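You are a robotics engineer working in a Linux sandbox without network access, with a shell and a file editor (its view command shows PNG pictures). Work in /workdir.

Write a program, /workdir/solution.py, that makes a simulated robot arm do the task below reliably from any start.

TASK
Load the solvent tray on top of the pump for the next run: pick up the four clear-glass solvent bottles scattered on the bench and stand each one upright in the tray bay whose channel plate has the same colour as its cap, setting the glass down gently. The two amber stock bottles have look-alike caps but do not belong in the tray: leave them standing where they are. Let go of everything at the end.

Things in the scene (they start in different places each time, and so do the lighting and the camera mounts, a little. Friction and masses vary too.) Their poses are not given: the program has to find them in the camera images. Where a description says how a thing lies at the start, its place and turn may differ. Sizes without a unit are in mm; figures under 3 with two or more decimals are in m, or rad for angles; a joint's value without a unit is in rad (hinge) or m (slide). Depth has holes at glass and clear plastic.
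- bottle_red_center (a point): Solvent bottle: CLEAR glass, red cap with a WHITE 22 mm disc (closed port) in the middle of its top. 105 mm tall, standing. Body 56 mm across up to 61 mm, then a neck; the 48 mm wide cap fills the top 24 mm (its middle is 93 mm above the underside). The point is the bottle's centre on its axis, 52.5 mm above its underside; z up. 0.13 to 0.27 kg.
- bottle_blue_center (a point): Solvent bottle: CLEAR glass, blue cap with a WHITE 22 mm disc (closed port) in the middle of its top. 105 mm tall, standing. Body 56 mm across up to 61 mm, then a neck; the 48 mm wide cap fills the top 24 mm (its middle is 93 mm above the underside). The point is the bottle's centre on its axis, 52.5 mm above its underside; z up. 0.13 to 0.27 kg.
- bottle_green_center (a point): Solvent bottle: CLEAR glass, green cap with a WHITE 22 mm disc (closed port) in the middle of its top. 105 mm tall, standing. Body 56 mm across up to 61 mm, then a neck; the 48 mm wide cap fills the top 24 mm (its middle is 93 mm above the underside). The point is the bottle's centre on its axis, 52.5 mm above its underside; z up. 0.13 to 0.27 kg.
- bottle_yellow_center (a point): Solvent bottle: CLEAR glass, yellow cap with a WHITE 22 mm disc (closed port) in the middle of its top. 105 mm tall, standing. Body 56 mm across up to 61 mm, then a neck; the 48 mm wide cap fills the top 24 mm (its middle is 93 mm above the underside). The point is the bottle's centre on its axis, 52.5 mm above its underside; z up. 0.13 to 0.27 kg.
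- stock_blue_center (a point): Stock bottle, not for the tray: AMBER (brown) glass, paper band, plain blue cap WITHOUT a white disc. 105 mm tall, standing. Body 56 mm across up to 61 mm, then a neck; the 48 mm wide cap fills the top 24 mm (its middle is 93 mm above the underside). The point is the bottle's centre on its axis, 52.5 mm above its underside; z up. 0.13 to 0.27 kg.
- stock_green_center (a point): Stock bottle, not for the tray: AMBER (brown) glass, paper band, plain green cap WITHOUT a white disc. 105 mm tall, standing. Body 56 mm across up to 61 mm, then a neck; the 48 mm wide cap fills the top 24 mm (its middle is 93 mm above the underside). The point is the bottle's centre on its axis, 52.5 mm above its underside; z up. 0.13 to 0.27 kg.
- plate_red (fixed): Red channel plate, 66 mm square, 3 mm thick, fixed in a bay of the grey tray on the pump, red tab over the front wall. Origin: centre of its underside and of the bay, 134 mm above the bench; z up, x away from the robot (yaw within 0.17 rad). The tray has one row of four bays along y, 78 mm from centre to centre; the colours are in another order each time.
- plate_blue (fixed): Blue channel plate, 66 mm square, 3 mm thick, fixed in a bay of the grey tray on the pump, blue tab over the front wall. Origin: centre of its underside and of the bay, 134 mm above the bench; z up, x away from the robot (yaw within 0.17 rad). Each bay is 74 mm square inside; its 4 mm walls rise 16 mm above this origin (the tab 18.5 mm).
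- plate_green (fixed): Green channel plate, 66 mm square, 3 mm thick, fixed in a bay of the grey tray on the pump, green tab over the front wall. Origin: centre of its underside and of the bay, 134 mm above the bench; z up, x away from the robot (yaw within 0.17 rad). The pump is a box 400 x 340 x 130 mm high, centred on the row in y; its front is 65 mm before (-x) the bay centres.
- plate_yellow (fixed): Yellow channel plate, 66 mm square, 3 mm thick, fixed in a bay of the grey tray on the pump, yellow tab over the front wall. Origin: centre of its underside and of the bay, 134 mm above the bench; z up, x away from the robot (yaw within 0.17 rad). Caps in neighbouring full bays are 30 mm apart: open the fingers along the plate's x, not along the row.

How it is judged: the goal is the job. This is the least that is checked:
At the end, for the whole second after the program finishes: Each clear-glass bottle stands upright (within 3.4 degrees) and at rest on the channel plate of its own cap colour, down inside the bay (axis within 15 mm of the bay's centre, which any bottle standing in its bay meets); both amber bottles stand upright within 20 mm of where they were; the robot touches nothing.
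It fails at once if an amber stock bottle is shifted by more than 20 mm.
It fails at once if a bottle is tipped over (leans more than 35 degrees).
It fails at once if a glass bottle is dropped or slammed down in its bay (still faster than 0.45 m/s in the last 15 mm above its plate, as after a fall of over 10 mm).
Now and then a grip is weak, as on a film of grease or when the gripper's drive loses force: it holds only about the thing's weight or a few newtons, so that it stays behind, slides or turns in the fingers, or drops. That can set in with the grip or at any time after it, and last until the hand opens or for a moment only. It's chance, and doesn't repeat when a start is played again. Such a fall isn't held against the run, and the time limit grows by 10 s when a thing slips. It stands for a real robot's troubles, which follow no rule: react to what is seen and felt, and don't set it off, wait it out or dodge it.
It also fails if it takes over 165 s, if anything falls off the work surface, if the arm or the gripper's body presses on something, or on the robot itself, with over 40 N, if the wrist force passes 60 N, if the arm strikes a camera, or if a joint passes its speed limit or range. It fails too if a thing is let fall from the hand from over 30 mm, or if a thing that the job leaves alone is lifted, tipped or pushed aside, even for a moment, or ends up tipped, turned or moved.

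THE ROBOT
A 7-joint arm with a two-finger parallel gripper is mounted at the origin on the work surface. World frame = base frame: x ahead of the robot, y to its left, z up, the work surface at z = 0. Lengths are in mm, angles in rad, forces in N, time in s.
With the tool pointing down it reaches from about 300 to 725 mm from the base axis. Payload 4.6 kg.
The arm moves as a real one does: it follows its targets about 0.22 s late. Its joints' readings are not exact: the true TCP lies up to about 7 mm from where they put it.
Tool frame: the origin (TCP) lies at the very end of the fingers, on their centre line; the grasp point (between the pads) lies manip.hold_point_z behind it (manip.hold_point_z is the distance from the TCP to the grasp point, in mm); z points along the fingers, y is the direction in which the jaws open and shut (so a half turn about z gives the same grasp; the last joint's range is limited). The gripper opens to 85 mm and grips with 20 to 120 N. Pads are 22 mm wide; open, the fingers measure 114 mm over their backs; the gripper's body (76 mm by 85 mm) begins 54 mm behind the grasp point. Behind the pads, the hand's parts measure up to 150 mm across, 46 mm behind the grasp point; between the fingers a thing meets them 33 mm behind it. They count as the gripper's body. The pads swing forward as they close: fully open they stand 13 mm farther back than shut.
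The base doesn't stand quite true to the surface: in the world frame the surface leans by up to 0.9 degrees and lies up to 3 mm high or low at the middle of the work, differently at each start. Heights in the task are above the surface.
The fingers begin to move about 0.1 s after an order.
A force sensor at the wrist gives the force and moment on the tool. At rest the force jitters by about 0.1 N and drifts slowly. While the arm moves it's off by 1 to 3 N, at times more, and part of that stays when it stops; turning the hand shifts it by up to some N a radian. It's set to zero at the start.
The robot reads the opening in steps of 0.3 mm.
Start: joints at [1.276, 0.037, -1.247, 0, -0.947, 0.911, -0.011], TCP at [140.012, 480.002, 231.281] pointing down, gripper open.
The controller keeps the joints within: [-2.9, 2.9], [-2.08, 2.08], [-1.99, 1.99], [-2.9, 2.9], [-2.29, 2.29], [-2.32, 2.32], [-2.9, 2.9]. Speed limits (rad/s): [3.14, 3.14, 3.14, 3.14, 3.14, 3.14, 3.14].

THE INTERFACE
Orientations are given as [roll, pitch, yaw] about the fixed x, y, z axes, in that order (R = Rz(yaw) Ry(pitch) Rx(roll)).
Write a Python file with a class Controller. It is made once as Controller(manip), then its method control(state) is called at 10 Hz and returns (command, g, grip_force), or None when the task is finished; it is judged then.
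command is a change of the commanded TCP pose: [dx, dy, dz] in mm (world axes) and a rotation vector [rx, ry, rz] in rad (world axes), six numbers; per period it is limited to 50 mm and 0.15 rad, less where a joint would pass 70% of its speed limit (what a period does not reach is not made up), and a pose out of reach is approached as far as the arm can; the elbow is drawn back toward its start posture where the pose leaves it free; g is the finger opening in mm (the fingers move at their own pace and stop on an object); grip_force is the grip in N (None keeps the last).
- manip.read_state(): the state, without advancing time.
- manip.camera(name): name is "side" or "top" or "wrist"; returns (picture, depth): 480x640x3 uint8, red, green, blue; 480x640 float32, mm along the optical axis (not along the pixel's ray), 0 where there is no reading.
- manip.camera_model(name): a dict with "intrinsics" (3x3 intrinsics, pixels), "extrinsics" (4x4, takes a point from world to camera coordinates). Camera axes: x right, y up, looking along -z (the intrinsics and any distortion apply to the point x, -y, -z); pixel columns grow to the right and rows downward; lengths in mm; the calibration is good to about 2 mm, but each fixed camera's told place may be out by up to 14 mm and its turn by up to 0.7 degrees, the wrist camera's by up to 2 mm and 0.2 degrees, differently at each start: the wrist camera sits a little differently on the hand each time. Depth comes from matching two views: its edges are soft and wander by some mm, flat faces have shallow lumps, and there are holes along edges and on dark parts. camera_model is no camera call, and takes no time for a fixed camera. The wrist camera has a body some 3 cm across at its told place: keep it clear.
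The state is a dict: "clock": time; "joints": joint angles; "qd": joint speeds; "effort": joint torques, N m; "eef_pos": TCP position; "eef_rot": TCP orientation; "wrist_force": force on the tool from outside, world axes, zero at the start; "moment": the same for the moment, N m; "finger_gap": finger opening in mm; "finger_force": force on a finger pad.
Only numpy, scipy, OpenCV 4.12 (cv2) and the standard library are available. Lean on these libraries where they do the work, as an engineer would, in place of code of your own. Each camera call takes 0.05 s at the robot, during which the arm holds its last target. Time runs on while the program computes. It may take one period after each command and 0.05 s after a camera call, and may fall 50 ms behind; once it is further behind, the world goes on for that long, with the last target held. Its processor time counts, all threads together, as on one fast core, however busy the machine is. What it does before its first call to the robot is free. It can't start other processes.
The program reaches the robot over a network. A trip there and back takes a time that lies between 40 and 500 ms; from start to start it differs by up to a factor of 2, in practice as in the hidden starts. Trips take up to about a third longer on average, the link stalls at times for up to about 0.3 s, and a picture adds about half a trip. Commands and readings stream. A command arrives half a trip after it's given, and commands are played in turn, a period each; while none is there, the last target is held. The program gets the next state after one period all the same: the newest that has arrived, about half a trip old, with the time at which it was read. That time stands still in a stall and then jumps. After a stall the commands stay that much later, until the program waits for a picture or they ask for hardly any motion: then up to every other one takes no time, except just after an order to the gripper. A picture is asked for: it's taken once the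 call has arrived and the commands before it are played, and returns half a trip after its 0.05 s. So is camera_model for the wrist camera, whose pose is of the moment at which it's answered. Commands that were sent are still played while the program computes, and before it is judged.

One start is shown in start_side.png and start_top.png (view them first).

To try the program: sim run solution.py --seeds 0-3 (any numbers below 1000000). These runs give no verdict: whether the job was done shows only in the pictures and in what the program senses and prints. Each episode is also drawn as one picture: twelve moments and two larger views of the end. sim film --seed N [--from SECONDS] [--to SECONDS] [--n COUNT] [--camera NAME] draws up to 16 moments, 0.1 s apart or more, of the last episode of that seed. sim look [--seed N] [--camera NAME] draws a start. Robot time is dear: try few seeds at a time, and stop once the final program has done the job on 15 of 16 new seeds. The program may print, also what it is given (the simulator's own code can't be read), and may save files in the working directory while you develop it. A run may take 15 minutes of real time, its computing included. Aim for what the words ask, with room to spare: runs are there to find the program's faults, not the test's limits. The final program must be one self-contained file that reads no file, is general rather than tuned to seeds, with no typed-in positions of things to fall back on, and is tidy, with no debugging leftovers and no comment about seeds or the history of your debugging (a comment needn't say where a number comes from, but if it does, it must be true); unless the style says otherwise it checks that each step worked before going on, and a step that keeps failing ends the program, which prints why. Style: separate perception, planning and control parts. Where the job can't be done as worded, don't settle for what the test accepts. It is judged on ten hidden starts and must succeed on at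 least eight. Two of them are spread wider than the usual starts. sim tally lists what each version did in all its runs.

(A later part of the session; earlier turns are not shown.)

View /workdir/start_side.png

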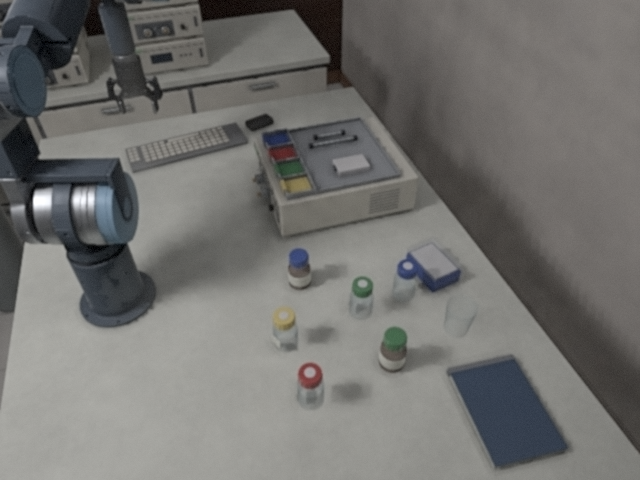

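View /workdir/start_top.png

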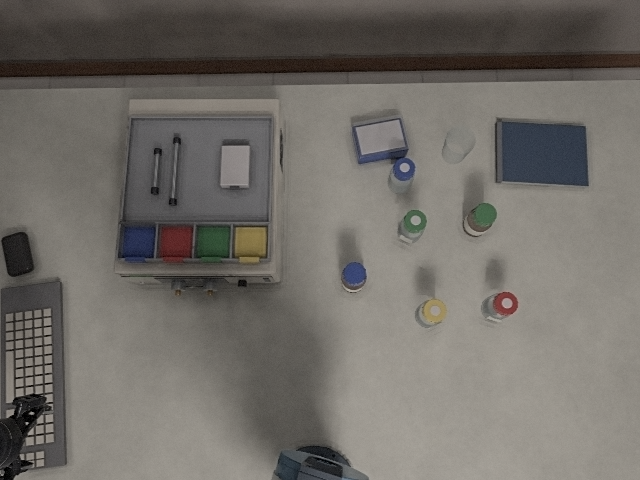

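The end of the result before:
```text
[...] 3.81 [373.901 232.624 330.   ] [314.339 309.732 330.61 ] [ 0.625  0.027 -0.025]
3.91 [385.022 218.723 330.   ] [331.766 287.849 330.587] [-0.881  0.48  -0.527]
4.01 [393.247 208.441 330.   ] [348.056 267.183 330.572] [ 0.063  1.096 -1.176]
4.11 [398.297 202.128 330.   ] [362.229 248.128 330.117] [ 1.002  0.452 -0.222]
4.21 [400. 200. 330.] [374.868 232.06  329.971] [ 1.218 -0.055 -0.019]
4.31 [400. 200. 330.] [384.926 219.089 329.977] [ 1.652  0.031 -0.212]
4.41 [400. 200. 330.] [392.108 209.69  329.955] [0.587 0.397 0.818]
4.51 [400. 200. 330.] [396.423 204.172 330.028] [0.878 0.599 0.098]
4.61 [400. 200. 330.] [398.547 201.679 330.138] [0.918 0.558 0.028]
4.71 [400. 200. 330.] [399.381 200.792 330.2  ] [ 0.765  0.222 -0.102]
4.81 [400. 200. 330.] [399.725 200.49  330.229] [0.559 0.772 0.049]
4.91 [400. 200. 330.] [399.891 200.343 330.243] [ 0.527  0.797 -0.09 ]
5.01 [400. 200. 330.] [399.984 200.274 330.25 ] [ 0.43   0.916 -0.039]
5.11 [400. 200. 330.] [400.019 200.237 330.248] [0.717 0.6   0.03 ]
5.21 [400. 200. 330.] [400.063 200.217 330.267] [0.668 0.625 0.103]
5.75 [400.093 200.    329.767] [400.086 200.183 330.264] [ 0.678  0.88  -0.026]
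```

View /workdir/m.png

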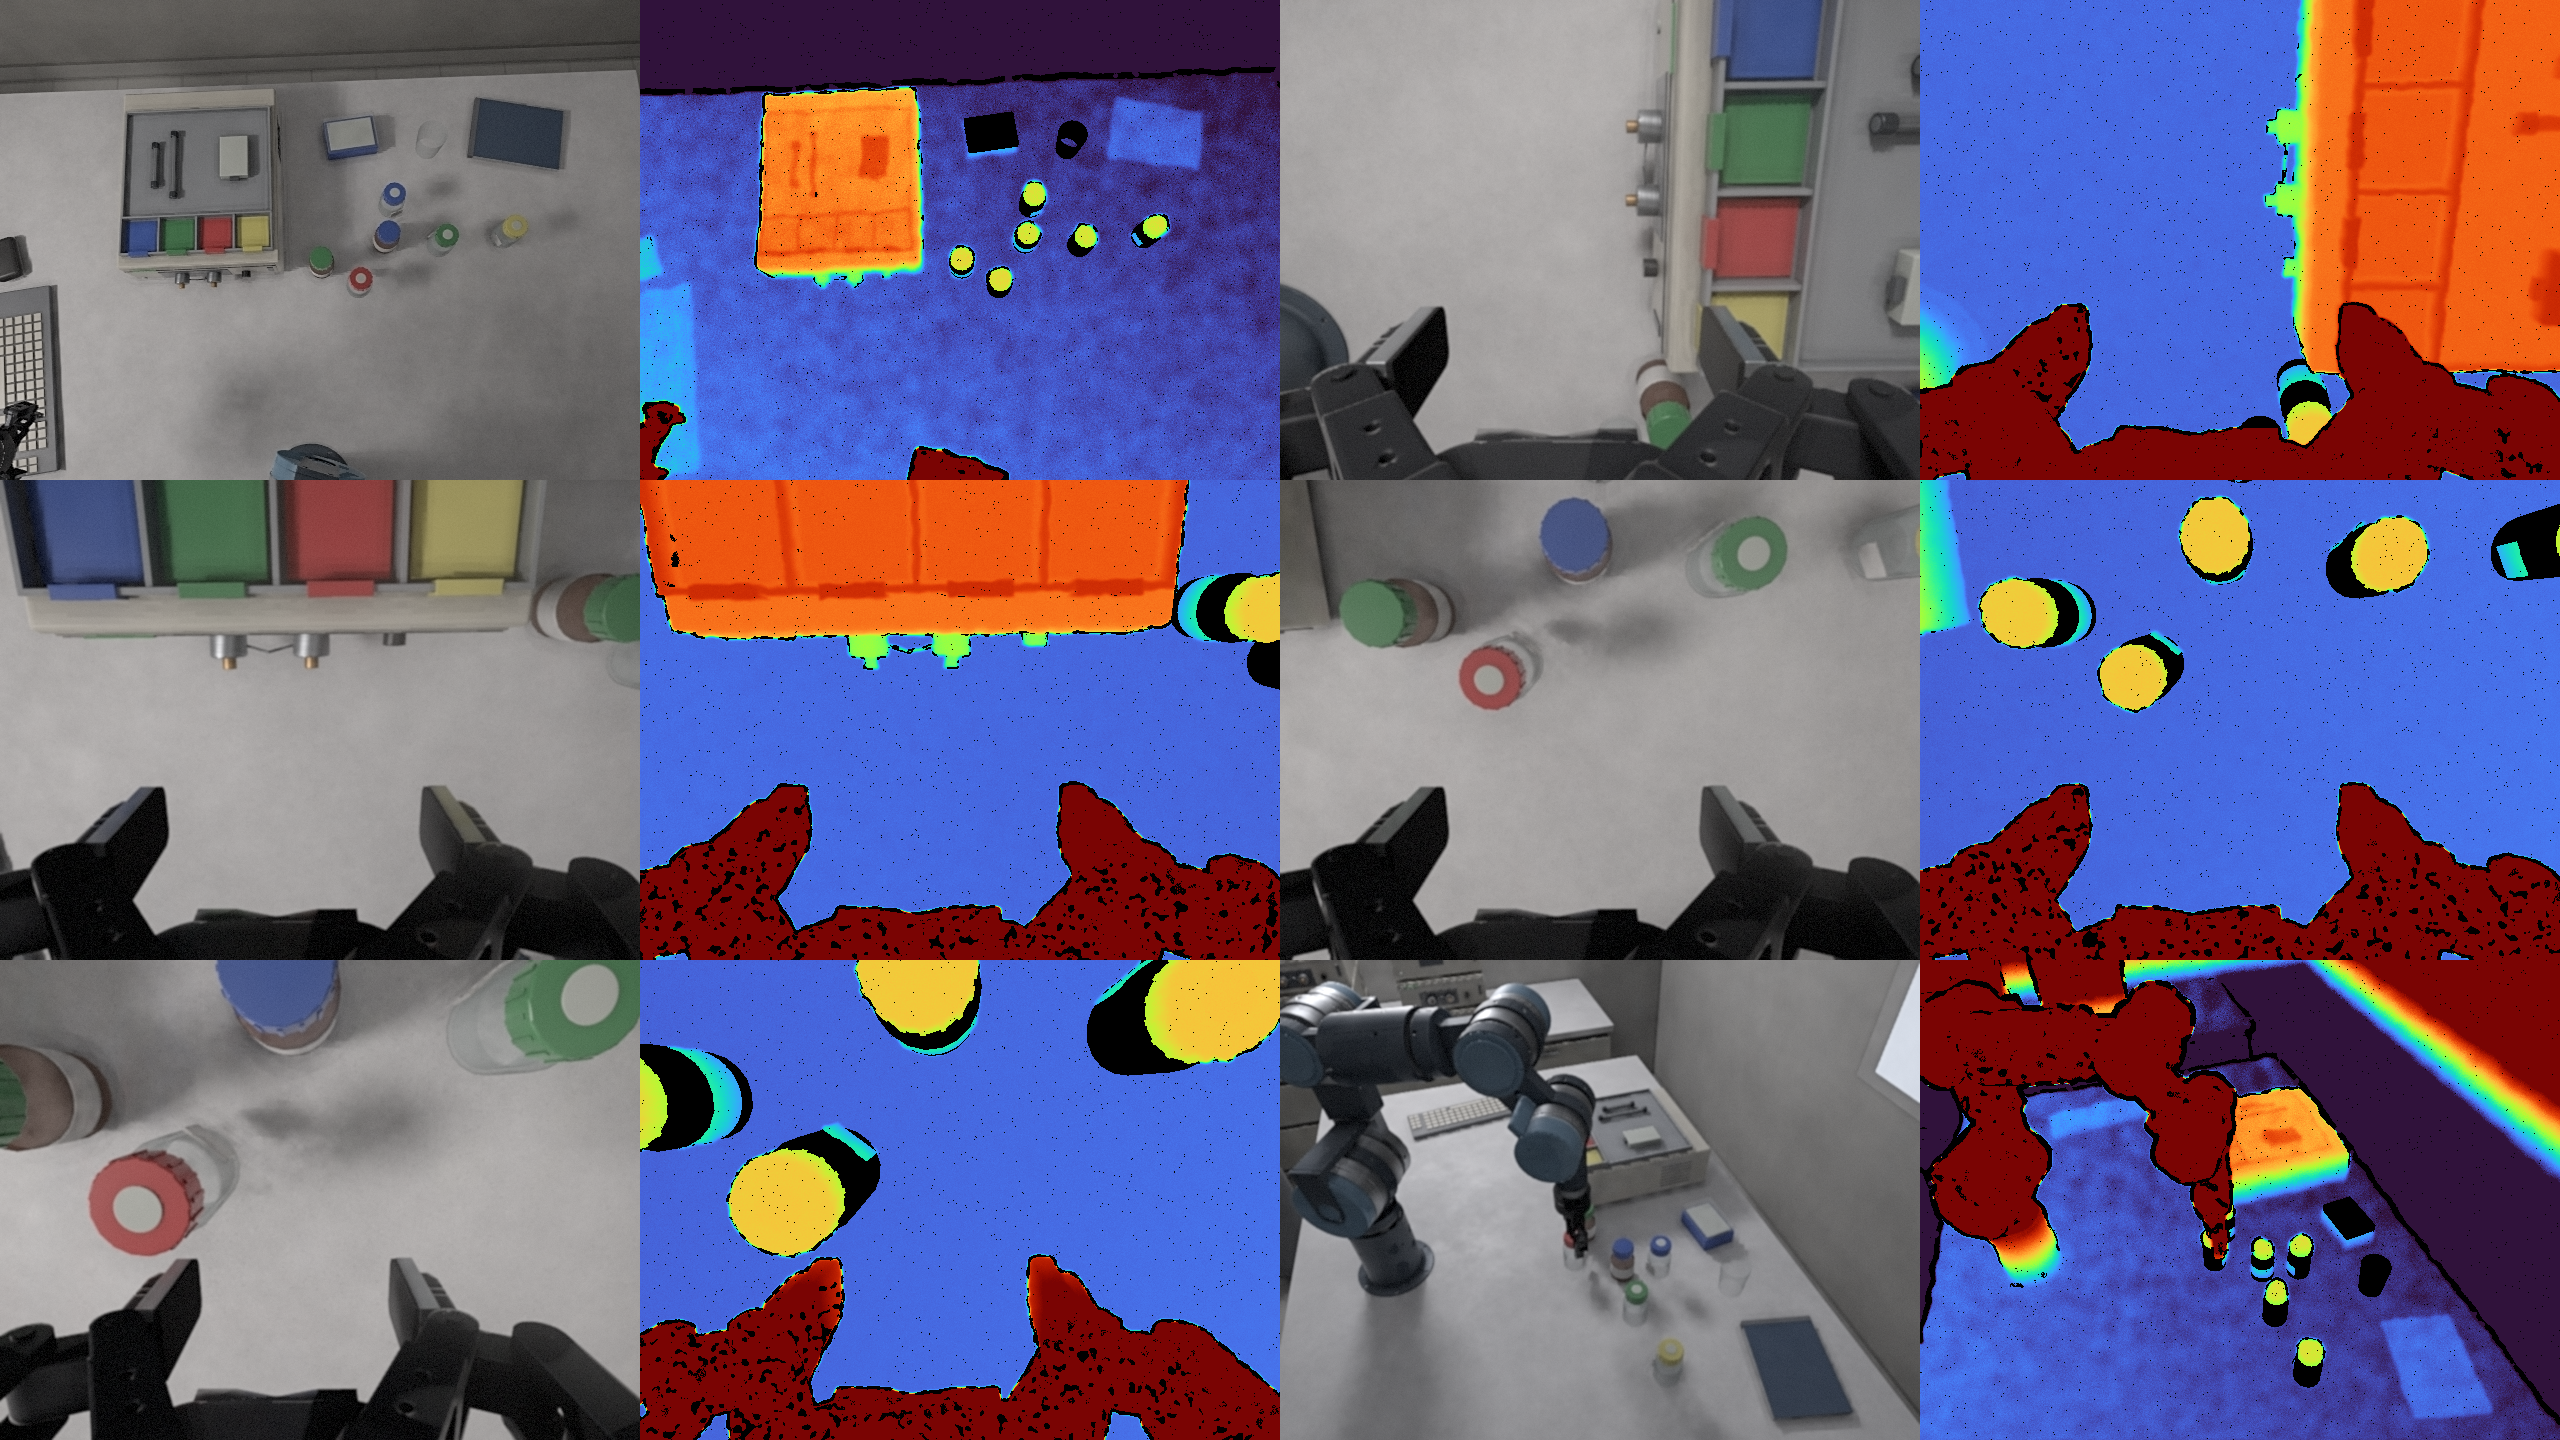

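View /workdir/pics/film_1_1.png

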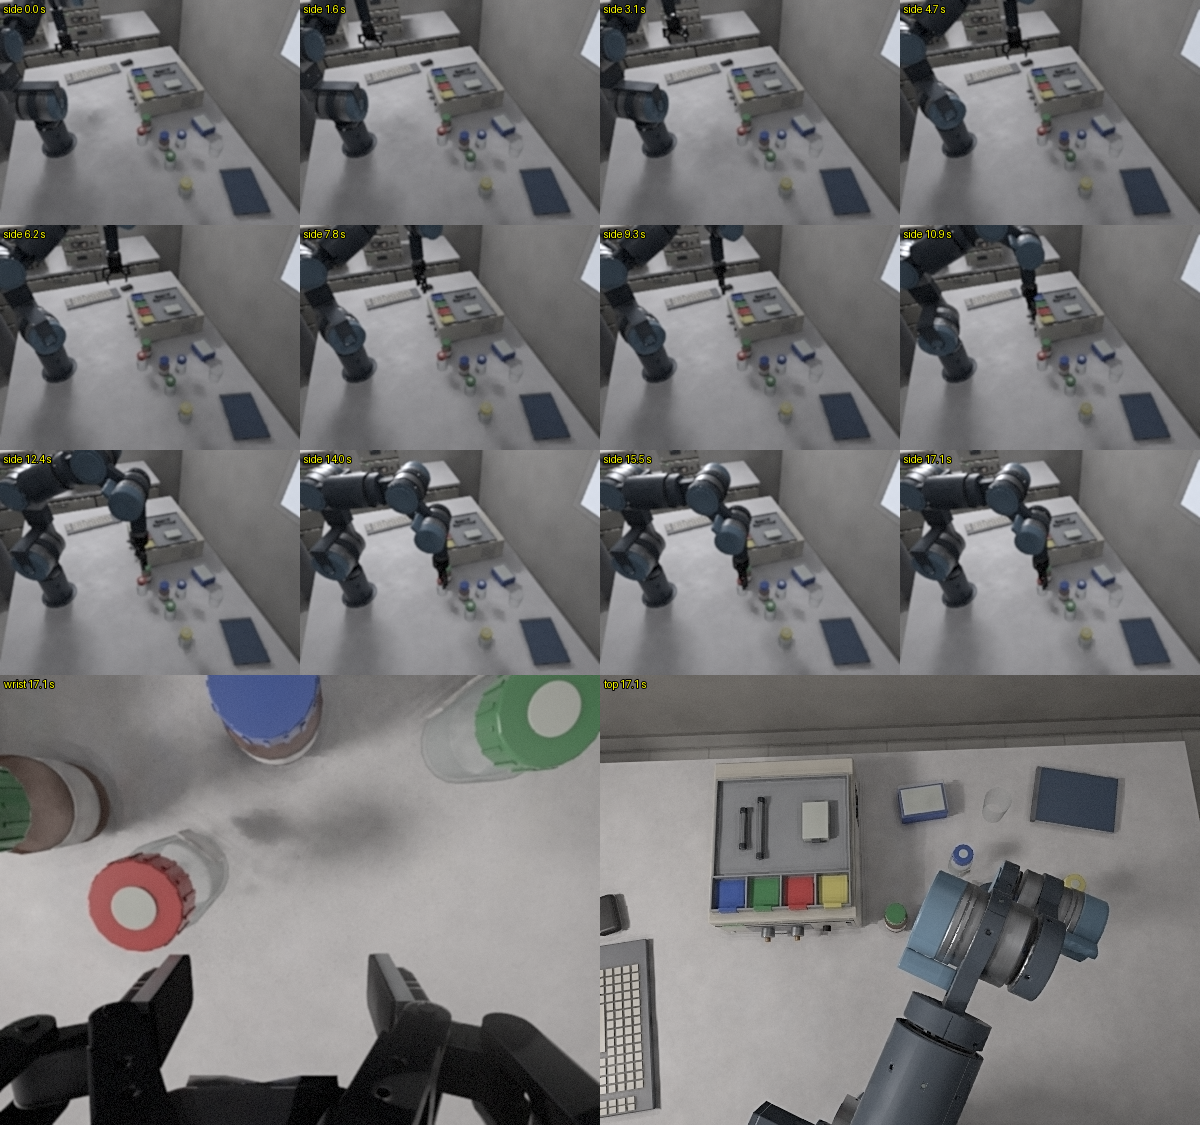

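```bash
cd /workdir; cat > v2.py <<'E'
import pickle,glob,cv2,numpy as np
np.set_printoptions(precision=2,suppress=True,linewidth=150)
log,sh=pickle.load(open(glob.glob('d/probe*')[0],'rb'))
for i in (0,3,4,5,6):
    n,im,d,cm,st=sh[i]
    K=cm['intrinsics'];T=np.linalg.inv(cm['extrinsics'])
    v,u=np.mgrid[:480,:640]
    P=np.stack([(u-K[0,2])/K[0,0]*d,-(v-K[1,2])/K[1,1]*d,-d],-1)@T[:3,:3].T+T[:3,3]
    m=(d>0)&(abs(P[...,2])<15); A=np.c_[P[m][:,:2],np.ones(m.sum())]; c=np.linalg.lstsq(A,P[m][:,2],rcond=None)[0]
    print(n,'plane',c*[1e3,1e3,1],np.std(A@c-P[m][:,2]))
    hsv=cv2.cvtColor(cv2.GaussianBlur(im,(3,3),0),cv2.COLOR_RGB2HSV)
    k,l,s,cc=cv2.connectedComponentsWithStats(((hsv[...,1]>70)&(d>0)&(hsv[...,2]>40)).astype('u1'))
    for j in range(1,k):
        if s[j,4]>150:
            p=P[l==j]; print('  ',s[j,4],np.median(hsv[l==j],0),np.median(p,0),np.median(p[:,2]-p[:,:2]@c[:2]-c[2]).round(1),np.ptp(p,axis=0))
I=[cv2.imread(f'pics/look_{i}.png') for i in range(1,13)]
o=[]
for im in I:
    hsv=cv2.cvtColor(cv2.GaussianBlur(im,(3,3),0),cv2.COLOR_BGR2HSV)
    k,l,s,cc=cv2.connectedComponentsWithStats(((hsv[...,1]>60)&(hsv[...,2]>40)).astype('u1'))
    print([tuple(np.median(hsv[l==j],0).astype(int).tolist()) for j in range(1,k) if 200<s[j,4]<1400], hsv[380,450])
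    o.append(np.clip(hsv[100:360,100:560,1].astype(int)*2,0,255).astype('u1'))
cv2.imwrite('m.png',np.vstack([np.hstack(o[i*3:i*3+3]) for i in range(4)]))
E
python3 v2.py
```

View /workdir/m.png

```text
top plane [-12.03   8.25   3.03] 3.8852631193962788
   3624 [108.  76.  67.] [ 774.08 -522.48    2.34] 12.8 [173.04 202.17  26.17]
   292 [114. 103.  87.] [ 734.01 -102.95   14.83] 21.7 [ 22.78 115.32  44.88]
   292 [113.  114.  102.5] [ 601.18 -186.56   93.59] 99.4 [50.48 49.67 45.11]
   1103 [ 26. 108. 145.] [518.02 117.11 132.9 ] 135.2 [80.46 69.41 25.11]
   1125 [  0. 145. 130.] [517.85 195.   134.93] 136.5 [79.41 69.91 25.58]
   314 [ 26.  92. 128.] [ 517.52 -440.19   90.79] 97.6 [47.93 55.49 59.31]
   1096 [112. 138. 122.] [517.96 351.64 135.41] 135.8 [78.62 72.48 26.62]
   934 [ 64.  97. 102.] [518.48 272.41 135.85] 136.9 [72.21 66.55 27.68]
   353 [113. 133. 106.] [ 519.06 -170.35   95.08] 99.7 [63.8  53.95 93.76]
   183 [63. 80. 84.] [ 502.76 -290.8    92.56] 97.9 [51.78 58.9  84.87]
   287 [64. 93. 96.] [467.56 -23.06 100.19] 103.0 [43.15 40.89 28.68]
   316 [  1.  126.5 108. ] [ 418.06 -105.22   97.58] 100.4 [48.44 48.74 59.78]
wrist plane [-0.77  0.28  4.98] 1.2339619442146197
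   7798 [112. 133. 134.] [529.95 328.   142.  ] 137.3 [79.18 52.86 22.32]
   6884 [ 64.  84. 114.] [532.66 257.18 141.83] 137.2 [74.52 62.1  19.96]
   7062 [  1. 132. 148.] [531.36 179.76 141.64] 137.0 [79.08 68.83 21.82]
   2355 [ 26.  96. 158.] [547.96 116.93 141.6 ] 137.0 [113.96 130.54 217.76]
   1037 [ 64.  88. 109.] [477.17 -25.01 107.71] 103.1 [38.67 51.71 61.5 ]
wrist plane [-0.93  3.    4.39] 1.0500144909692741
   11667 [113. 123. 128.] [529.01 336.67 141.91] 137.0 [68.71 68.19 21.28]
   10461 [ 64.  85. 107.] [532.02 259.27 141.61] 136.9 [66.55 65.31 20.56]
   12097 [  0. 138. 140.] [529.83 180.93 141.22] 136.8 [68.44 69.16 23.03]
   11828 [ 26.  99. 152.] [530.4  103.27 141.17] 137.0 [66.67 70.22 22.13]
   303 [114.  76.  45.] [526.44 373.63 150.72] 145.7 [38.18  2.89  9.08]
   2090 [64. 81. 93.] [485.39 -26.86 107.45] 103.6 [45.32 31.82 20.91]
wrist plane [-3.34 -8.33  4.66] 1.0372597001417858
   3746 [113. 112. 128.] [ 534.24 -189.72  108.21] 103.8 [48.73 50.59 42.25]
   320 [ 64.  71. 111.] [ 537.62 -309.92  109.51] 104.0 [13.54 31.01  4.69]
   964 [ 64.  72. 117.] [491.48 -52.65 107.15] 103.7 [30.15 33.74  8.43]
   2324 [  0. 121. 144.] [ 435.61 -126.79  107.91] 103.7 [56.95 60.3  59.1 ]
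wrist plane [-3.68 -8.56  4.63] 0.9130872729291887
   6419 [113. 122. 138.] [ 524.97 -189.21  108.11] 103.8 [37.53 58.38 55.29]
   6436 [ 64.  80. 114.] [ 517.   -306.37  109.29] 103.9 [35.72 46.95 23.76]
   302 [64. 77. 71.] [485.04 -64.73  94.57] 91.2 [ 9.22  4.15 15.89]
   6913 [  0. 119. 158.] [ 437.99 -128.96  107.68] 103.6 [63.14 67.52 44.02]
[(114, 99, 88), (113, 112, 103), (26, 107, 145), (26, 89, 127), (0, 145, 129), (112, 137, 122), (64, 96, 101), (113, 131, 106), (63, 77, 84), (64, 92, 96), (1, 123, 109), (103, 66, 122)] [  8   8 122]
[(115, 104, 75), (64, 71, 97), (65, 75, 74), (114, 119, 107), (115, 108, 102), (114, 140, 89), (22, 119, 107), (65, 89, 82), (1, 146, 75), (179, 112, 109), (21, 90, 143), (104, 74, 60), (104, 69, 121)] [170   5 154]
[(114, 88, 97), (21, 91, 144), (21, 114, 138), (113, 126, 96), (0, 141, 99), (65, 98, 78), (64, 89, 113), (1, 111, 123), (64, 78, 106), (114, 90, 107), (114, 106, 119), (103, 73, 64), (103, 70, 136)] [ 17  12 150]
[(114, 96, 86), (64, 89, 96), (112, 135, 97), (113, 130, 102), (0, 141, 100), (64, 89, 72), (21, 118, 94), (21, 92, 125), (0, 118, 118), (114, 96, 110), (103, 75, 57)] [  0  13 158]
[(114, 114, 76), (114, 94, 71), (22, 93, 111), (66, 95, 77), (0, 143, 91), (65, 95, 78), (113, 143, 91), (22, 114, 135), (113, 139, 111), (65, 70, 75), (0, 123, 109), (103, 70, 138)] [ 20   8 101]
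[(115, 78, 97), (65, 77, 98), (23, 105, 112), (0, 136, 97), (114, 119, 85), (115, 89, 98), (65, 81, 86), (22, 79, 136), (0, 95, 113), (115, 101, 108), (103, 75, 60)] [  0   5 149]
[(115, 105, 109), (66, 96, 69), (114, 145, 72), (3, 151, 78), (65, 93, 105), (115, 112, 119), (23, 115, 108), (114, 115, 109), (22, 91, 140), (0, 115, 127), (65, 78, 106), (104, 74, 64)] [ 10  10 156]
[(12, 125, 57), (12, 139, 44), (12, 143, 42), (12, 145, 42), (114, 89, 105), (64, 85, 104), (25, 88, 143), (25, 111, 119), (65, 97, 73), (114, 133, 63), (0, 141, 77), (63, 75, 106), (1, 119, 118), (114, 124, 108), (114, 108, 101), (103, 75, 58)] [ 19  13 157]
[(115, 79, 63), (1, 116, 88), (114, 118, 83), (62, 76, 92), (20, 118, 116), (0, 138, 109), (114, 128, 100), (64, 93, 101), (20, 96, 115), (63, 79, 98), (114, 107, 100), (103, 70, 108)] [ 19  20 140]
[(114, 86, 109), (1, 111, 111), (114, 111, 82), (26, 103, 103), (1, 129, 78), (63, 77, 69), (114, 108, 120), (114, 103, 110), (26, 81, 137), (63, 70, 104)] [ 11  13 153]
[(114, 97, 64), (64, 92, 73), (113, 137, 116), (26, 105, 143), (0, 140, 108), (65, 96, 92), (113, 129, 107), (113, 118, 100), (63, 71, 100), (26, 86, 145), (1, 117, 114), (103, 72, 62)] [ 17  15 156]
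[(114, 103, 79), (113, 114, 85), (65, 95, 85), (25, 111, 125), (66, 100, 99), (113, 138, 118), (0, 120, 95), (0, 141, 122), (25, 88, 131), (114, 126, 112), (64, 71, 94), (104, 69, 143)] [30  5 94]
```

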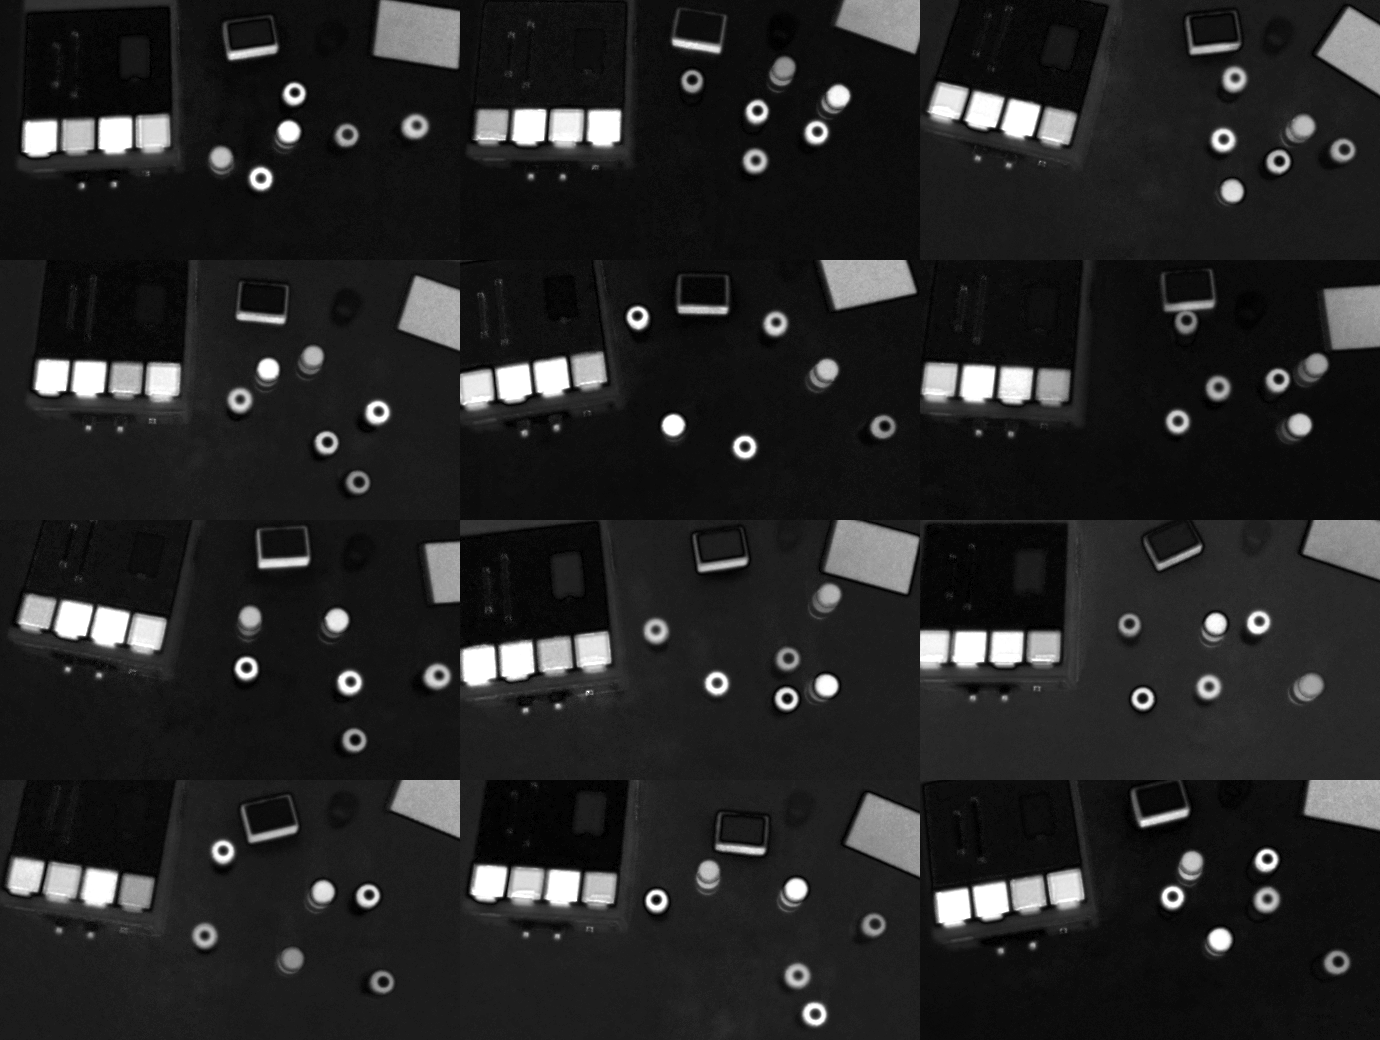

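```bash
cd /workdir; cat > solution.py <<'E'
"""Load four clear solvent bottles into the tray bays that match their caps.

The top camera gives the layout.  Everything that must be exact (bays, caps, the
bottle in the hand) is measured by the wrist camera close to where it is used, so
that the arm's own position errors cancel.  Units: mm, rad, N, s.

A hand pose is [x, y, z, yaw, pitch]: the TCP, the heading of tool x, and the turn
about the jaw axis (0 points straight down).
"""
from dataclasses import dataclass

import cv2
import numpy as np
from scipy.spatial.transform import Rotation

# Bottles
BOTTLE_HEIGHT = 105.0
BODY_RADIUS = 28.0
CAP_RADIUS = 24.0
CAP_MIDDLE = 12.0           # below the cap's top
DISC_DIAMETER = 22.0
HUES = {"red": (0, 7), "yellow": (24, 10), "green": (64, 18), "blue": (113, 9)}  # OpenCV hue, tolerance

# Tray
PLATE_TOP = 137.0           # above the bench
PLATE_SIZE = 66.0
BAY_PITCH = 78.0
TAB_HEIGHT = 15.5           # above a plate's top

# Hand
PERIOD = 0.1
OPENING = 70.0
GRIP_FORCE = 60.0
UP = np.array([0.0, 0.0, 1.0])


class StepFailed(Exception):
    """A step did not work; it may be tried again."""


def heading(angle):
    return np.array([np.cos(angle), np.sin(angle), 0.0])


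def azimuth(vector):
    return float(np.arctan2(vector[1], vector[0]))


def hand_pose(point, yaw, pitch=0.0):
    return np.array([*point, yaw, pitch], float)


def hand_rotation(pose):
    return Rotation.from_euler("xyz", [np.pi, pose[4], pose[3]])


def at_height(pose, z):
    return np.array([*pose[:2], z, *pose[3:]])


# --------------------------------------------------------------------------------------
# Perception
# --------------------------------------------------------------------------------------

@dataclass
class Cap:
    """The top face of a standing or held bottle."""
    colour: str
    top: np.ndarray
    normal: np.ndarray

    @property
    def lean(self):
        return float(np.arccos(np.clip(self.normal[2], -1, 1)))


@dataclass
class Tray:
    """Centres of the plates' top faces by colour, and the heading of the plates' x."""
    bays: dict
    yaw: float

    @property
    def centre(self):
        return np.mean(list(self.bays.values()), axis=0)


def fit_plane(points, tolerances):
    """Coefficients of z = a x + b y + c, dropping outliers by each tolerance in turn."""
    design = np.c_[points[:, :2], np.ones(len(points))]
    plane = np.array([0.0, 0.0, np.median(points[:, 2])])
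    for tolerance in tolerances:
        near = np.abs(design @ plane - points[:, 2]) < tolerance
        if near.sum() >= 10:
            plane = np.linalg.lstsq(design[near], points[near, 2], rcond=None)[0]
    return plane


def blobs(mask, min_pixels):
    count, labels, stats, _ = cv2.connectedComponentsWithStats(mask.astype(np.uint8))
    return [labels == i for i in range(1, count) if stats[i, cv2.CC_STAT_AREA] >= min_pixels]


def morph(mask, operation, size):
    return cv2.morphologyEx(mask.astype(np.uint8), operation, np.ones((size, size), np.uint8)) > 0


class View:
    """One colour and depth picture, placed in the world."""

    def __init__(self, picture, depth, intrinsics, camera_to_world):
        self.depth = depth
        self.valid = depth > 0
        self.intrinsics = intrinsics
        self.rotation = camera_to_world[:3, :3].copy()
        self.origin = camera_to_world[:3, 3].copy()
        grey = np.median(picture[::8, ::8].reshape(-1, 3), axis=0) + 1.0
        gains = np.clip(grey.mean() / grey, 0.88, 1.12)
        balanced = cv2.transform(cv2.GaussianBlur(picture, (3, 3), 0), np.diag(gains))
        self.hsv = cv2.cvtColor(balanced, cv2.COLOR_RGB2HSV)

    def rays(self, u, v):
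        """World directions of pixels, one unit long along the optical axis."""
        k = self.intrinsics
        local = np.stack([(u - k[0, 2]) / k[0, 0], (k[1, 2] - v) / k[1, 1], -np.ones(np.shape(u))], -1)
        return local @ self.rotation.T

    def points(self, mask, stride=1):
        """World points of the masked pixels that have depth."""
        v, u = (index * stride for index in np.nonzero((mask & self.valid)[::stride, ::stride]))
        return self.origin + self.rays(u, v) * self.depth[v, u, None]

    def onto(self, u, v, point, normal=UP):
        """Where the pixels' rays meet a plane."""
        rays = self.rays(u, v)
        return self.origin + rays * ((point - self.origin) @ normal / (rays @ normal))[..., None]

    def colour_mask(self, colour):
        hue, tolerance = HUES[colour]
        mask = cv2.inRange(self.hsv, (max(hue - tolerance, 0), 45, 30), (hue + tolerance, 255, 255))
        if hue < tolerance:
            mask |= cv2.inRange(self.hsv, (180 + hue - tolerance, 45, 30), (180, 255, 255))
        return morph(mask, cv2.MORPH_OPEN, 2 if self.origin[2] > 800 else 3)

    def level(self):
        """Correct the camera's pose so that the bench lies at z = 0."""
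        points = self.points(self.valid, 6)
        points = points[np.abs(points[:, 2]) < 50]
        if len(points) < 200:
            raise StepFailed("the bench is not in view")
        a, b, c = fit_plane(points, (25, 12, 7, 5))
        turn = Rotation.align_vectors([UP], [[-a, -b, 1.0]])[0].as_matrix()
        self.rotation = turn @ self.rotation
        self.origin = turn @ (self.origin - c * UP)
        return self


def find_solvent_caps(view, colour):
    """Caps of this colour that enclose a white disc."""
    mask = view.colour_mask(colour)
    contours, hierarchy = cv2.findContours(mask.astype(np.uint8), cv2.RETR_CCOMP, cv2.CHAIN_APPROX_NONE)
    caps = []
    for contour, links in zip(contours, hierarchy[0] if contours else []):
        moments = cv2.moments(contour)
        if links[3] < 0 or moments["m00"] < 20:
            continue
        u, v = moments["m10"] / moments["m00"], moments["m01"] / moments["m00"]
        middle = np.array([u, v])
        face = np.zeros(mask.shape, np.uint8)
        cv2.fillPoly(face, [np.int32(np.round(middle + (contour - middle) * 1.8))], 1)
        points = view.points(face > 0)
        if len(points) < 20 or view.hsv[int(round(v)), int(round(u)), 2] < 60:
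            continue
        ring = view.points((face > 0) & mask)
        a, b, c = fit_plane(ring if len(ring) > 500 else points, (10, 4, 2))
        normal = np.array([-a, -b, 1.0]) / np.linalg.norm([a, b, 1.0])
        rim = view.onto(contour[:, 0, 0], contour[:, 0, 1], c * UP, normal)
        top = view.onto(u, v, c * UP, normal)
        radii = np.linalg.norm(rim - top, axis=1)
        if abs(2 * radii.mean() - DISC_DIAMETER) < 8 and radii.std() < 3:
            caps.append(Cap(colour, top, normal))
    return caps


def find_cap_near(view, colour, point, radius):
    caps = [(np.linalg.norm(cap.top - point), cap) for cap in find_solvent_caps(view, colour)]
    distance, cap = min(caps, key=lambda item: item[0], default=(np.inf, None))
    return cap if distance < radius else None


def find_standing_bottles(view):
    """Cap centres of all bottles that stand on the bench, stock bottles included (levelled view)."""
    centres = []
    for colour in HUES:
        for blob in blobs(view.colour_mask(colour), 80):
            points = view.points(blob)
            points = points[np.abs(points[:, 2] - BOTTLE_HEIGHT) < 15]
            if len(points) > 60:
                (x, y), radius = cv2.minEnclosingCircle(np.float32(points[:, :2]))
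                if abs(radius - CAP_RADIUS) < 10:
                    centres.append(np.array([x, y, BOTTLE_HEIGHT]))
    return centres


def fit_row(centres):
    """The tray whose evenly spaced bays best match the measured plate centres."""
    if len(centres) < len(HUES):
        raise StepFailed(f"plates not found: {sorted(set(HUES) - set(centres))}")
    order = sorted(centres, key=lambda colour: centres[colour][1])
    points = np.array([centres[colour] for colour in order])
    steps = (np.arange(len(order)) - (len(order) - 1) / 2) * BAY_PITCH
    slope, middle = np.polyfit(steps, points, 1)
    fitted = middle + steps[:, None] * slope / np.linalg.norm(slope)
    if np.abs(fitted - points).max() > 12:
        raise StepFailed("the coloured plates do not form a row")
    return Tray(dict(zip(order, fitted)), azimuth(slope) - np.pi / 2)


def find_tray(view):
    """Rough tray pose from a levelled view of the whole bench."""
    centres = {}
    for colour in HUES:
        patches = [view.points(blob) for blob in blobs(view.colour_mask(colour), 200)]
        patches = [points[np.abs(points[:, 2] - PLATE_TOP) < 18] for points in patches]
        points = max(patches, key=len, default=[])
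        if len(points) > 200:
            centres[colour] = np.array([*points[:, :2].mean(axis=0), PLATE_TOP])
    return fit_row(centres)


def measure_plate(view, colour, guess, yaw):
    """Centre of a plate's top face from a close view, or None unless all of it is seen."""
    axes = np.array([heading(yaw), heading(yaw + np.pi / 2)])
    for blob in blobs(view.colour_mask(colour), 2000):
        points = view.points(blob, 2)
        if len(points) < 200 or np.linalg.norm(np.median(points, axis=0) - guess) > 60:
            continue
        z = np.median(points[:, 2])
        v, u = np.nonzero(blob)
        along, across = (view.onto(u, v, z * UP) @ axes.T).T
        # The tab hides the front edge, so the centre is taken from the back and side edges.
        back = np.percentile(along, 99) + 0.01 * PLATE_SIZE
        rear = (along > back - 45) & (along < back - 5)
        right, left = np.percentile(across[rear], [2, 98])
        if abs((left - right) / 0.96 - PLATE_SIZE) < 5 and back - along.min() > PLATE_SIZE - 5:
            return np.array([back - PLATE_SIZE / 2, (left + right) / 2]) @ axes + z * UP
    return None


def find_obstacles(view, bottles):
    """Top points of everything on the bench but the given bottles (levelled view)."""
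    solid = view.points(morph(view.valid, cv2.MORPH_ERODE, 3), 3)
    solid = solid[(solid[:, 2] > 20) & (solid[:, 2] < PLATE_TOP + 40)]
    # Holes in the depth are clear things of unknown height: take them to be as tall as a bottle.
    v, u = (index * 3 for index in np.nonzero(morph(~view.valid, cv2.MORPH_OPEN, 9)[::3, ::3]))
    sight_lines = np.array([view.onto(u, v, z * UP) for z in np.linspace(0, BOTTLE_HEIGHT, 6)])
    for bottle in bottles:
        solid = solid[np.linalg.norm(solid[:, :2] - bottle[:2], axis=1) > BODY_RADIUS + 10]
        passing = np.linalg.norm(sight_lines[..., :2] - bottle[:2], axis=-1).min(axis=0)
        sight_lines = sight_lines[:, passing > BODY_RADIUS + 8]
    return np.vstack([solid, sight_lines[-1], sight_lines[-2]])


# --------------------------------------------------------------------------------------
# Planning
# --------------------------------------------------------------------------------------

# Boxes that enclose the open hand, in the tool frame: fingers, links, body, camera.
HAND_BOXES = np.array([
    [[-14, -OPENING / 2 - 15, -40], [14, OPENING / 2 + 15, 0]],
    [[-20, -62, -60], [20, 62, -25]],
    [[-20, -75, -110], [20, 75, -45]],
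    [[-43, -43, -300], [43, 43, -70]],
    [[45, -20, -300], [88, 25, -120]],
])


def bottle_outline(top):
    """Points round the top of a standing bottle, as wide as its body."""
    return np.array([top + BODY_RADIUS * heading(a) for a in np.linspace(0, 2 * np.pi, 24, endpoint=False)])


def hand_clearance(pose, obstacles):
    """Distance between the hand and obstacles, which reach from their top points to the bench."""
    near = obstacles[np.linalg.norm(obstacles[:, :2] - pose[:2], axis=1) < 150]
    if len(near) == 0:
        return np.inf
    columns = np.vstack([np.c_[near[:, :2], np.minimum(near[:, 2], pose[2] + rise)] for rise in (20, 130, 300)])
    local = hand_rotation(pose).inv().apply(columns - pose[:3])[:, None]
    outside = np.maximum(np.maximum(HAND_BOXES[:, 0] - local, local - HAND_BOXES[:, 1]), 0)
    return float(np.linalg.norm(outside, axis=-1).min())


def choose_grasp_yaw(tcp, obstacles, preferred):
    """The yaw within the last joint's range that keeps the hand clear and needs little turning."""
    obstacles = obstacles[np.linalg.norm(obstacles[:, :2] - tcp[:2], axis=1) < 150]
    yaws = azimuth(tcp) + np.linspace(-2.4, 2.4, 33)
    scores = [min(hand_clearance(hand_pose(tcp, yaw), obstacles), 30) - 3 * abs(yaw - preferred) for yaw in yaws]
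    return float(yaws[np.argmax(scores)])


def timed_path(start, waypoints, speed):
    """Poses, one a period, along smooth legs; each leg begins while the one before slows down."""
    legs, begin, previous = [], 0.0, 0.0
    for leg in np.diff([start, *waypoints], axis=0):
        length = np.linalg.norm(leg[:3])
        duration = max(np.pi / 2 * length / speed, np.pi / 2 * np.abs(leg[3:]).sum() / 1.2,
                       np.pi * np.sqrt(length / 1800), 2 * PERIOD)
        begin += previous - 0.25 * min(previous, duration)
        legs.append((leg, begin, duration))
        previous = duration
    times = np.arange(1, np.ceil((begin + previous) / PERIOD) + 1) * PERIOD
    return start + sum(np.outer((1 - np.cos(np.pi * np.clip((times - begin) / duration, 0, 1))) / 2, leg)
                       for leg, begin, duration in legs)


# --------------------------------------------------------------------------------------
# Control
# --------------------------------------------------------------------------------------

class Robot:
    """Motion, gripper and camera primitives.  Those that take time are generators of commands."""

    def __init__(self, manip):
        self.manip = manip
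        self.state = manip.read_state()
        self.target = hand_pose(self.state["eef_pos"], self.state["eef_rot"][2])
        self.opening = OPENING
        self.mount = np.linalg.inv(self.tool_frame()) @ np.linalg.inv(manip.camera_model("wrist")["extrinsics"])
        self.wrist_intrinsics = manip.camera_model("wrist")["intrinsics"]
        self.held_gap = None

    def tool_frame(self):
        frame = np.eye(4)
        frame[:3, :3] = Rotation.from_euler("xyz", self.state["eef_rot"]).as_matrix()
        frame[:3, 3] = self.state["eef_pos"]
        return frame

    def look(self, camera):
        """Take a picture; for the wrist camera the arm must be at rest."""
        picture, depth = self.manip.camera(camera)
        self.state = self.manip.read_state()
        if camera == "wrist":
            return View(picture, depth, self.wrist_intrinsics, self.tool_frame() @ self.mount)
        model = self.manip.camera_model(camera)
        return View(picture, depth, model["intrinsics"], np.linalg.inv(model["extrinsics"]))

    def step(self, pose):
        turn = (hand_rotation(pose) * hand_rotation(self.target).inv()).as_rotvec()
        command = np.r_[pose[:3] - self.target[:3], turn]
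        self.target = np.array(pose)
        yield command, self.opening, GRIP_FORCE
        if self.held_gap is not None and self.state["finger_gap"] < self.held_gap - 6:
            self.held_gap = None
            raise StepFailed("the bottle slipped out of the fingers")

    def wait(self, periods):
        for _ in range(periods):
            yield from self.step(self.target)

    def move(self, *waypoints, speed=330.0):
        for pose in timed_path(self.target, waypoints, speed):
            yield from self.step(pose)

    def settle(self):
        """Wait until the arm rests at its target; make up motion that the controller left out."""
        for _ in range(3):
            still_since = self.state["clock"]
            for _ in range(50):
                yield from self.wait(1)
                frame = self.tool_frame()
                shift = self.target[:3] - frame[:3, 3]
                turn = (hand_rotation(self.target) * Rotation.from_matrix(frame[:3, :3]).inv()).as_rotvec()
                if np.abs(self.state["qd"]).max() > 0.015:
                    still_since = self.state["clock"]
                elif np.linalg.norm(shift) < 1.0 and np.linalg.norm(turn) < 0.006:
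                    return
                elif self.state["clock"] - still_since > 1.2:
                    break
            count = int(max(np.linalg.norm(shift) / 8, np.linalg.norm(turn) / 0.04)) + 1
            for _ in range(count):
                yield np.r_[shift, turn] / count, self.opening, GRIP_FORCE
        raise StepFailed("the arm does not reach its target")

    def go(self, *waypoints, **options):
        yield from self.move(*waypoints, **options)
        yield from self.settle()

    def grip(self, width):
        """Close the fingers on a thing of the given width."""
        self.opening = 0.0
        gaps = []
        for _ in range(40):
            yield from self.wait(1)
            gaps.append(self.state["finger_gap"])
            if len(gaps) > 2 and gaps[-1] < OPENING - 5 and abs(gaps[-1] - gaps[-3]) < 0.4 \
                    and self.state["finger_force"] > 0.2:
                break
        if abs(gaps[-1] - width) > 5:
            raise StepFailed(f"the fingers closed to {gaps[-1]:.0f} mm instead of {width:.0f} mm")
        self.held_gap = gaps[-1]

    def release(self):
        self.held_gap = None
        self.opening = OPENING
        for _ in range(40):
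            yield from self.wait(1)
            if self.state["finger_gap"] > OPENING - 8:
                return
        raise StepFailed("the fingers do not open")

    def touch_down(self, distance):
        """Creep down at most this far, until the load is carried from below.  Says if it is."""
        forces = []
        for _ in range(3):
            yield from self.wait(1)
            forces.append(self.state["wrist_force"][2])
        for _ in range(int(distance / 0.4)):
            yield from self.step(at_height(self.target, self.target[2] - 0.4))
            if self.state["wrist_force"][2] - np.mean(forces) > 2.5:
                yield from self.step(at_height(self.target, self.state["eef_pos"][2]))
                return True
        return False


class Job:
    """The sequence of steps, with a check after each."""

    ATTEMPTS = 4

    def __init__(self, manip):
        self.robot = Robot(manip)
        self.grasp_depth = CAP_MIDDLE + manip.hold_point_z      # TCP below the cap's top
        self.park = self.robot.target.copy()
        self.tray = None
        self.loaded = []

    def run(self):
        self.survey()
        yield from self.measure_tray()
        for colour in sorted(self.tray.bays, key=lambda c: -self.tray.bays[c][1]):
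            yield from self.pick(colour)
            yield from self.place(colour)
        print("done")

    def survey(self):
        view = self.robot.look("top").level()
        self.rough_tray = find_tray(view)
        self.standing = find_standing_bottles(view)
        self.obstacles = find_obstacles(view, self.standing)
        self.caps = {c: find_solvent_caps(view, c)[0] for c in HUES}
        print(len(self.standing), {c: k.top.round(1) for c, k in self.caps.items()})

    def measure_tray(self):
        rough, robot = self.rough_tray, self.robot
        yaw = rough.yaw + np.pi / 2
        order = sorted(rough.bays, key=lambda c: -rough.bays[c][1])
        centres = {}
        yield from robot.move(at_height(robot.target, 290))
        for pair in (order[:2], order[2:]):
            middle = np.mean([rough.bays[c] for c in pair], axis=0)
            yield from robot.go(hand_pose(middle - 30 * heading(yaw) + 170 * UP, yaw))
            view = robot.look("wrist")
            for c in pair:
                centre = measure_plate(view, c, rough.bays[c], rough.yaw)
                if centre is not None:
                    centres[c] = centre
        self.tray = fit_row(centres)
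        print({c: (centres[c] - self.tray.bays[c]).round(1) for c in centres}, self.tray, rough.yaw)
        self.shift = self.tray.centre - rough.centre
        self.safe_z = self.tray.centre[2] + BOTTLE_HEIGHT + 30

    def pick(self, colour):
        robot = self.robot
        rough = self.caps[colour].top
        self.standing = [b for b in self.standing if np.linalg.norm(b[:2] - rough[:2]) > 20]
        tops = self.standing + [self.rough_tray.bays[c] + BOTTLE_HEIGHT * UP for c in self.loaded]
        obstacles = np.vstack([self.obstacles] + [bottle_outline(top) for top in tops])
        yaw = choose_grasp_yaw(rough - self.grasp_depth * UP, obstacles, self.tray.yaw + np.pi / 2)
        guess = rough + self.shift
        above = hand_pose(guess + 55 * UP, yaw)
        yield from robot.go(at_height(above, self.safe_z), above)
        cap = find_cap_near(robot.look("wrist"), colour, guess, 50)
        print(colour, 'yaw', yaw, 'clear', hand_clearance(hand_pose(rough - self.grasp_depth * UP, yaw), obstacles), 'err', cap.top - guess, cap.lean)
        grasp = hand_pose(cap.top - self.grasp_depth * UP, yaw)
        yield from robot.go(at_height(grasp, cap.top[2] + 20), grasp, speed=150)
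        yield from robot.grip(2 * CAP_RADIUS)
        yield from robot.go(at_height(grasp, grasp[2] + 10))
        held = find_cap_near(robot.look("wrist"), colour, cap.top, 50)
        print(' held', held.top - robot.state['eef_pos'], held.normal, robot.held_gap)

    def place(self, colour):
        robot = self.robot
        bay, yaw = self.tray.bays[colour], self.tray.yaw + np.pi / 2
        carry_z = bay[2] + TAB_HEIGHT + 25 + BOTTLE_HEIGHT - self.grasp_depth
        over = hand_pose([*bay[:2], carry_z], yaw)
        gate = over - np.r_[80 * heading(self.tray.yaw), 0, 0]
        yield from robot.go(at_height(robot.target, carry_z), gate, over)
        held = find_cap_near(robot.look("wrist"), colour, over[:3] + self.grasp_depth * UP, 50)
        print(' held', held.top - robot.state['eef_pos'], held.normal, robot.state['finger_gap'])
        seat = hand_pose(robot.state['eef_pos'] + bay + BOTTLE_HEIGHT * UP - held.top, yaw)
        yield from robot.go(at_height(seat, seat[2] + 3), speed=80)
        touched = yield from robot.touch_down(9)
        print(' touch', touched, robot.state['eef_pos'][2] - seat[2], robot.state['clock'])
        yield from robot.release()
        yield from robot.go(at_height(seat, self.safe_z))
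        cap = find_cap_near(robot.look("wrist"), colour, bay + BOTTLE_HEIGHT * UP, 50)
        print(' final', cap.top - bay, cap.lean)
        self.loaded.append(colour)


class Controller:
    def __init__(self, manip):
        self.job = Job(manip)
        self.commands = self.job.run()

    def control(self, state):
        self.job.robot.state = state
        try:
            return next(self.commands, None)
        except StepFailed as failure:
            print(f"Stopped: {failure}")
            return None
E
cat > rec.txt <<'E'

import pickle as _pk, time as _t, traceback as _tb
np.set_printoptions(precision=2,suppress=True,linewidth=170)
_C=Controller; _look=Robot.look; _SH=[]
def _l(self,cam):
    v=_look(self,cam); _SH.append((cam,self.state['clock'],v.__dict__.copy(),self.manip.last)); return v
Robot.look=_l
class _M:
    def __init__(s,m): s.m=m
    def __getattr__(s,k): return getattr(s.m,k)
    def camera(s,n):
        r=s.m.camera(n); s.last=r[0]; return r
class Controller(_C):
    def __init__(s,m): super().__init__(_M(m)); s.log=[]
    def control(s,st):
        try: r=super().control(st)
        except Exception: print(_tb.format_exc()); r=None
        s.log.append((st,s.job.robot.target.copy(),s.job.robot.opening))
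        if r is None:
            n=f'/workdir/d/r{int(_t.time()*1000)%10**8}.pkl'; print('saved',n); _pk.dump((s.log,_SH),open(n,'wb'))
        return r
E
cat > off.py <<'E'
import pickle,glob,numpy as np,time
from solution import *
np.set_printoptions(precision=2,suppress=True,linewidth=150)
log,sh=pickle.load(open(glob.glob('d/probe*')[0],'rb'))
V=[View(im,d,cm['intrinsics'],np.linalg.inv(cm['extrinsics'])) for n,im,d,cm,st in sh]
t=time.time();v=V[0].level(); tr=find_tray(v);print(tr); b=find_standing_bottles(v); print(b, find_obstacles(v,b).shape,time.time()-t)
for i in (0,5,6):
  for c in HUES: print(i,find_solvent_caps(V[i],c))
for i in (3,4):
  for c in HUES: print(c,measure_plate(V[i],c,tr.bays[c],tr.yaw))
E
python3 off.py
```

```text
Tray(bays={'yellow': array([513.53, 116.22, 137.  ]), 'red': array([513.61, 194.22, 137.  ]), 'green': array([513.7 , 272.22, 137.  ]), 'blue': array([513.78, 350.22, 137.  ])}, yaw=-0.001074808020921969)
[array([ 417.44, -103.68,  105.  ]), array([ 520.04, -446.29,  105.  ]), array([ 503.53, -292.58,  105.  ]), array([464.92, -23.23, 105.  ]), array([ 604.33, -188.28,  105.  ]), array([ 514.33, -167.74,  105.  ])] (3922, 3) 0.10727047920227051
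0 [Cap(colour='red', top=array([ 416.68, -105.66,  103.6 ]), normal=array([-0.07,  0.08,  0.99]))]
0 [Cap(colour='yellow', top=array([ 518.46, -445.96,  103.56]), normal=array([-0.17, -0.04,  0.98]))]
0 [Cap(colour='green', top=array([ 504.48, -296.88,  101.01]), normal=array([ 0.  , -0.11,  0.99]))]
0 [Cap(colour='blue', top=array([ 602.12, -189.49,  103.15]), normal=array([-0.01, -0.13,  0.99]))]
5 [Cap(colour='red', top=array([ 433.11, -123.93,  108.11]), normal=array([-0.  ,  0.01,  1.  ]))]
5 []
5 [Cap(colour='green', top=array([ 522.32, -314.7 ,  109.46]), normal=array([0.  , 0.01, 1.  ]))]
5 []
6 [Cap(colour='red', top=array([ 432.56, -123.26,  107.93]), normal=array([-0.  ,  0.01,  1.  ]))]
6 []
6 [Cap(colour='green', top=array([ 522.09, -314.25,  109.43]), normal=array([0.01, 0.01, 1.  ]))]
6 []
red [534.78 178.78 141.64]
yellow None
green [533.59 255.62 141.83]
blue None
red [526.99 181.02 141.22]
yellow [527.03 103.28 141.17]
green [526.87 258.78 141.61]
blue None
```

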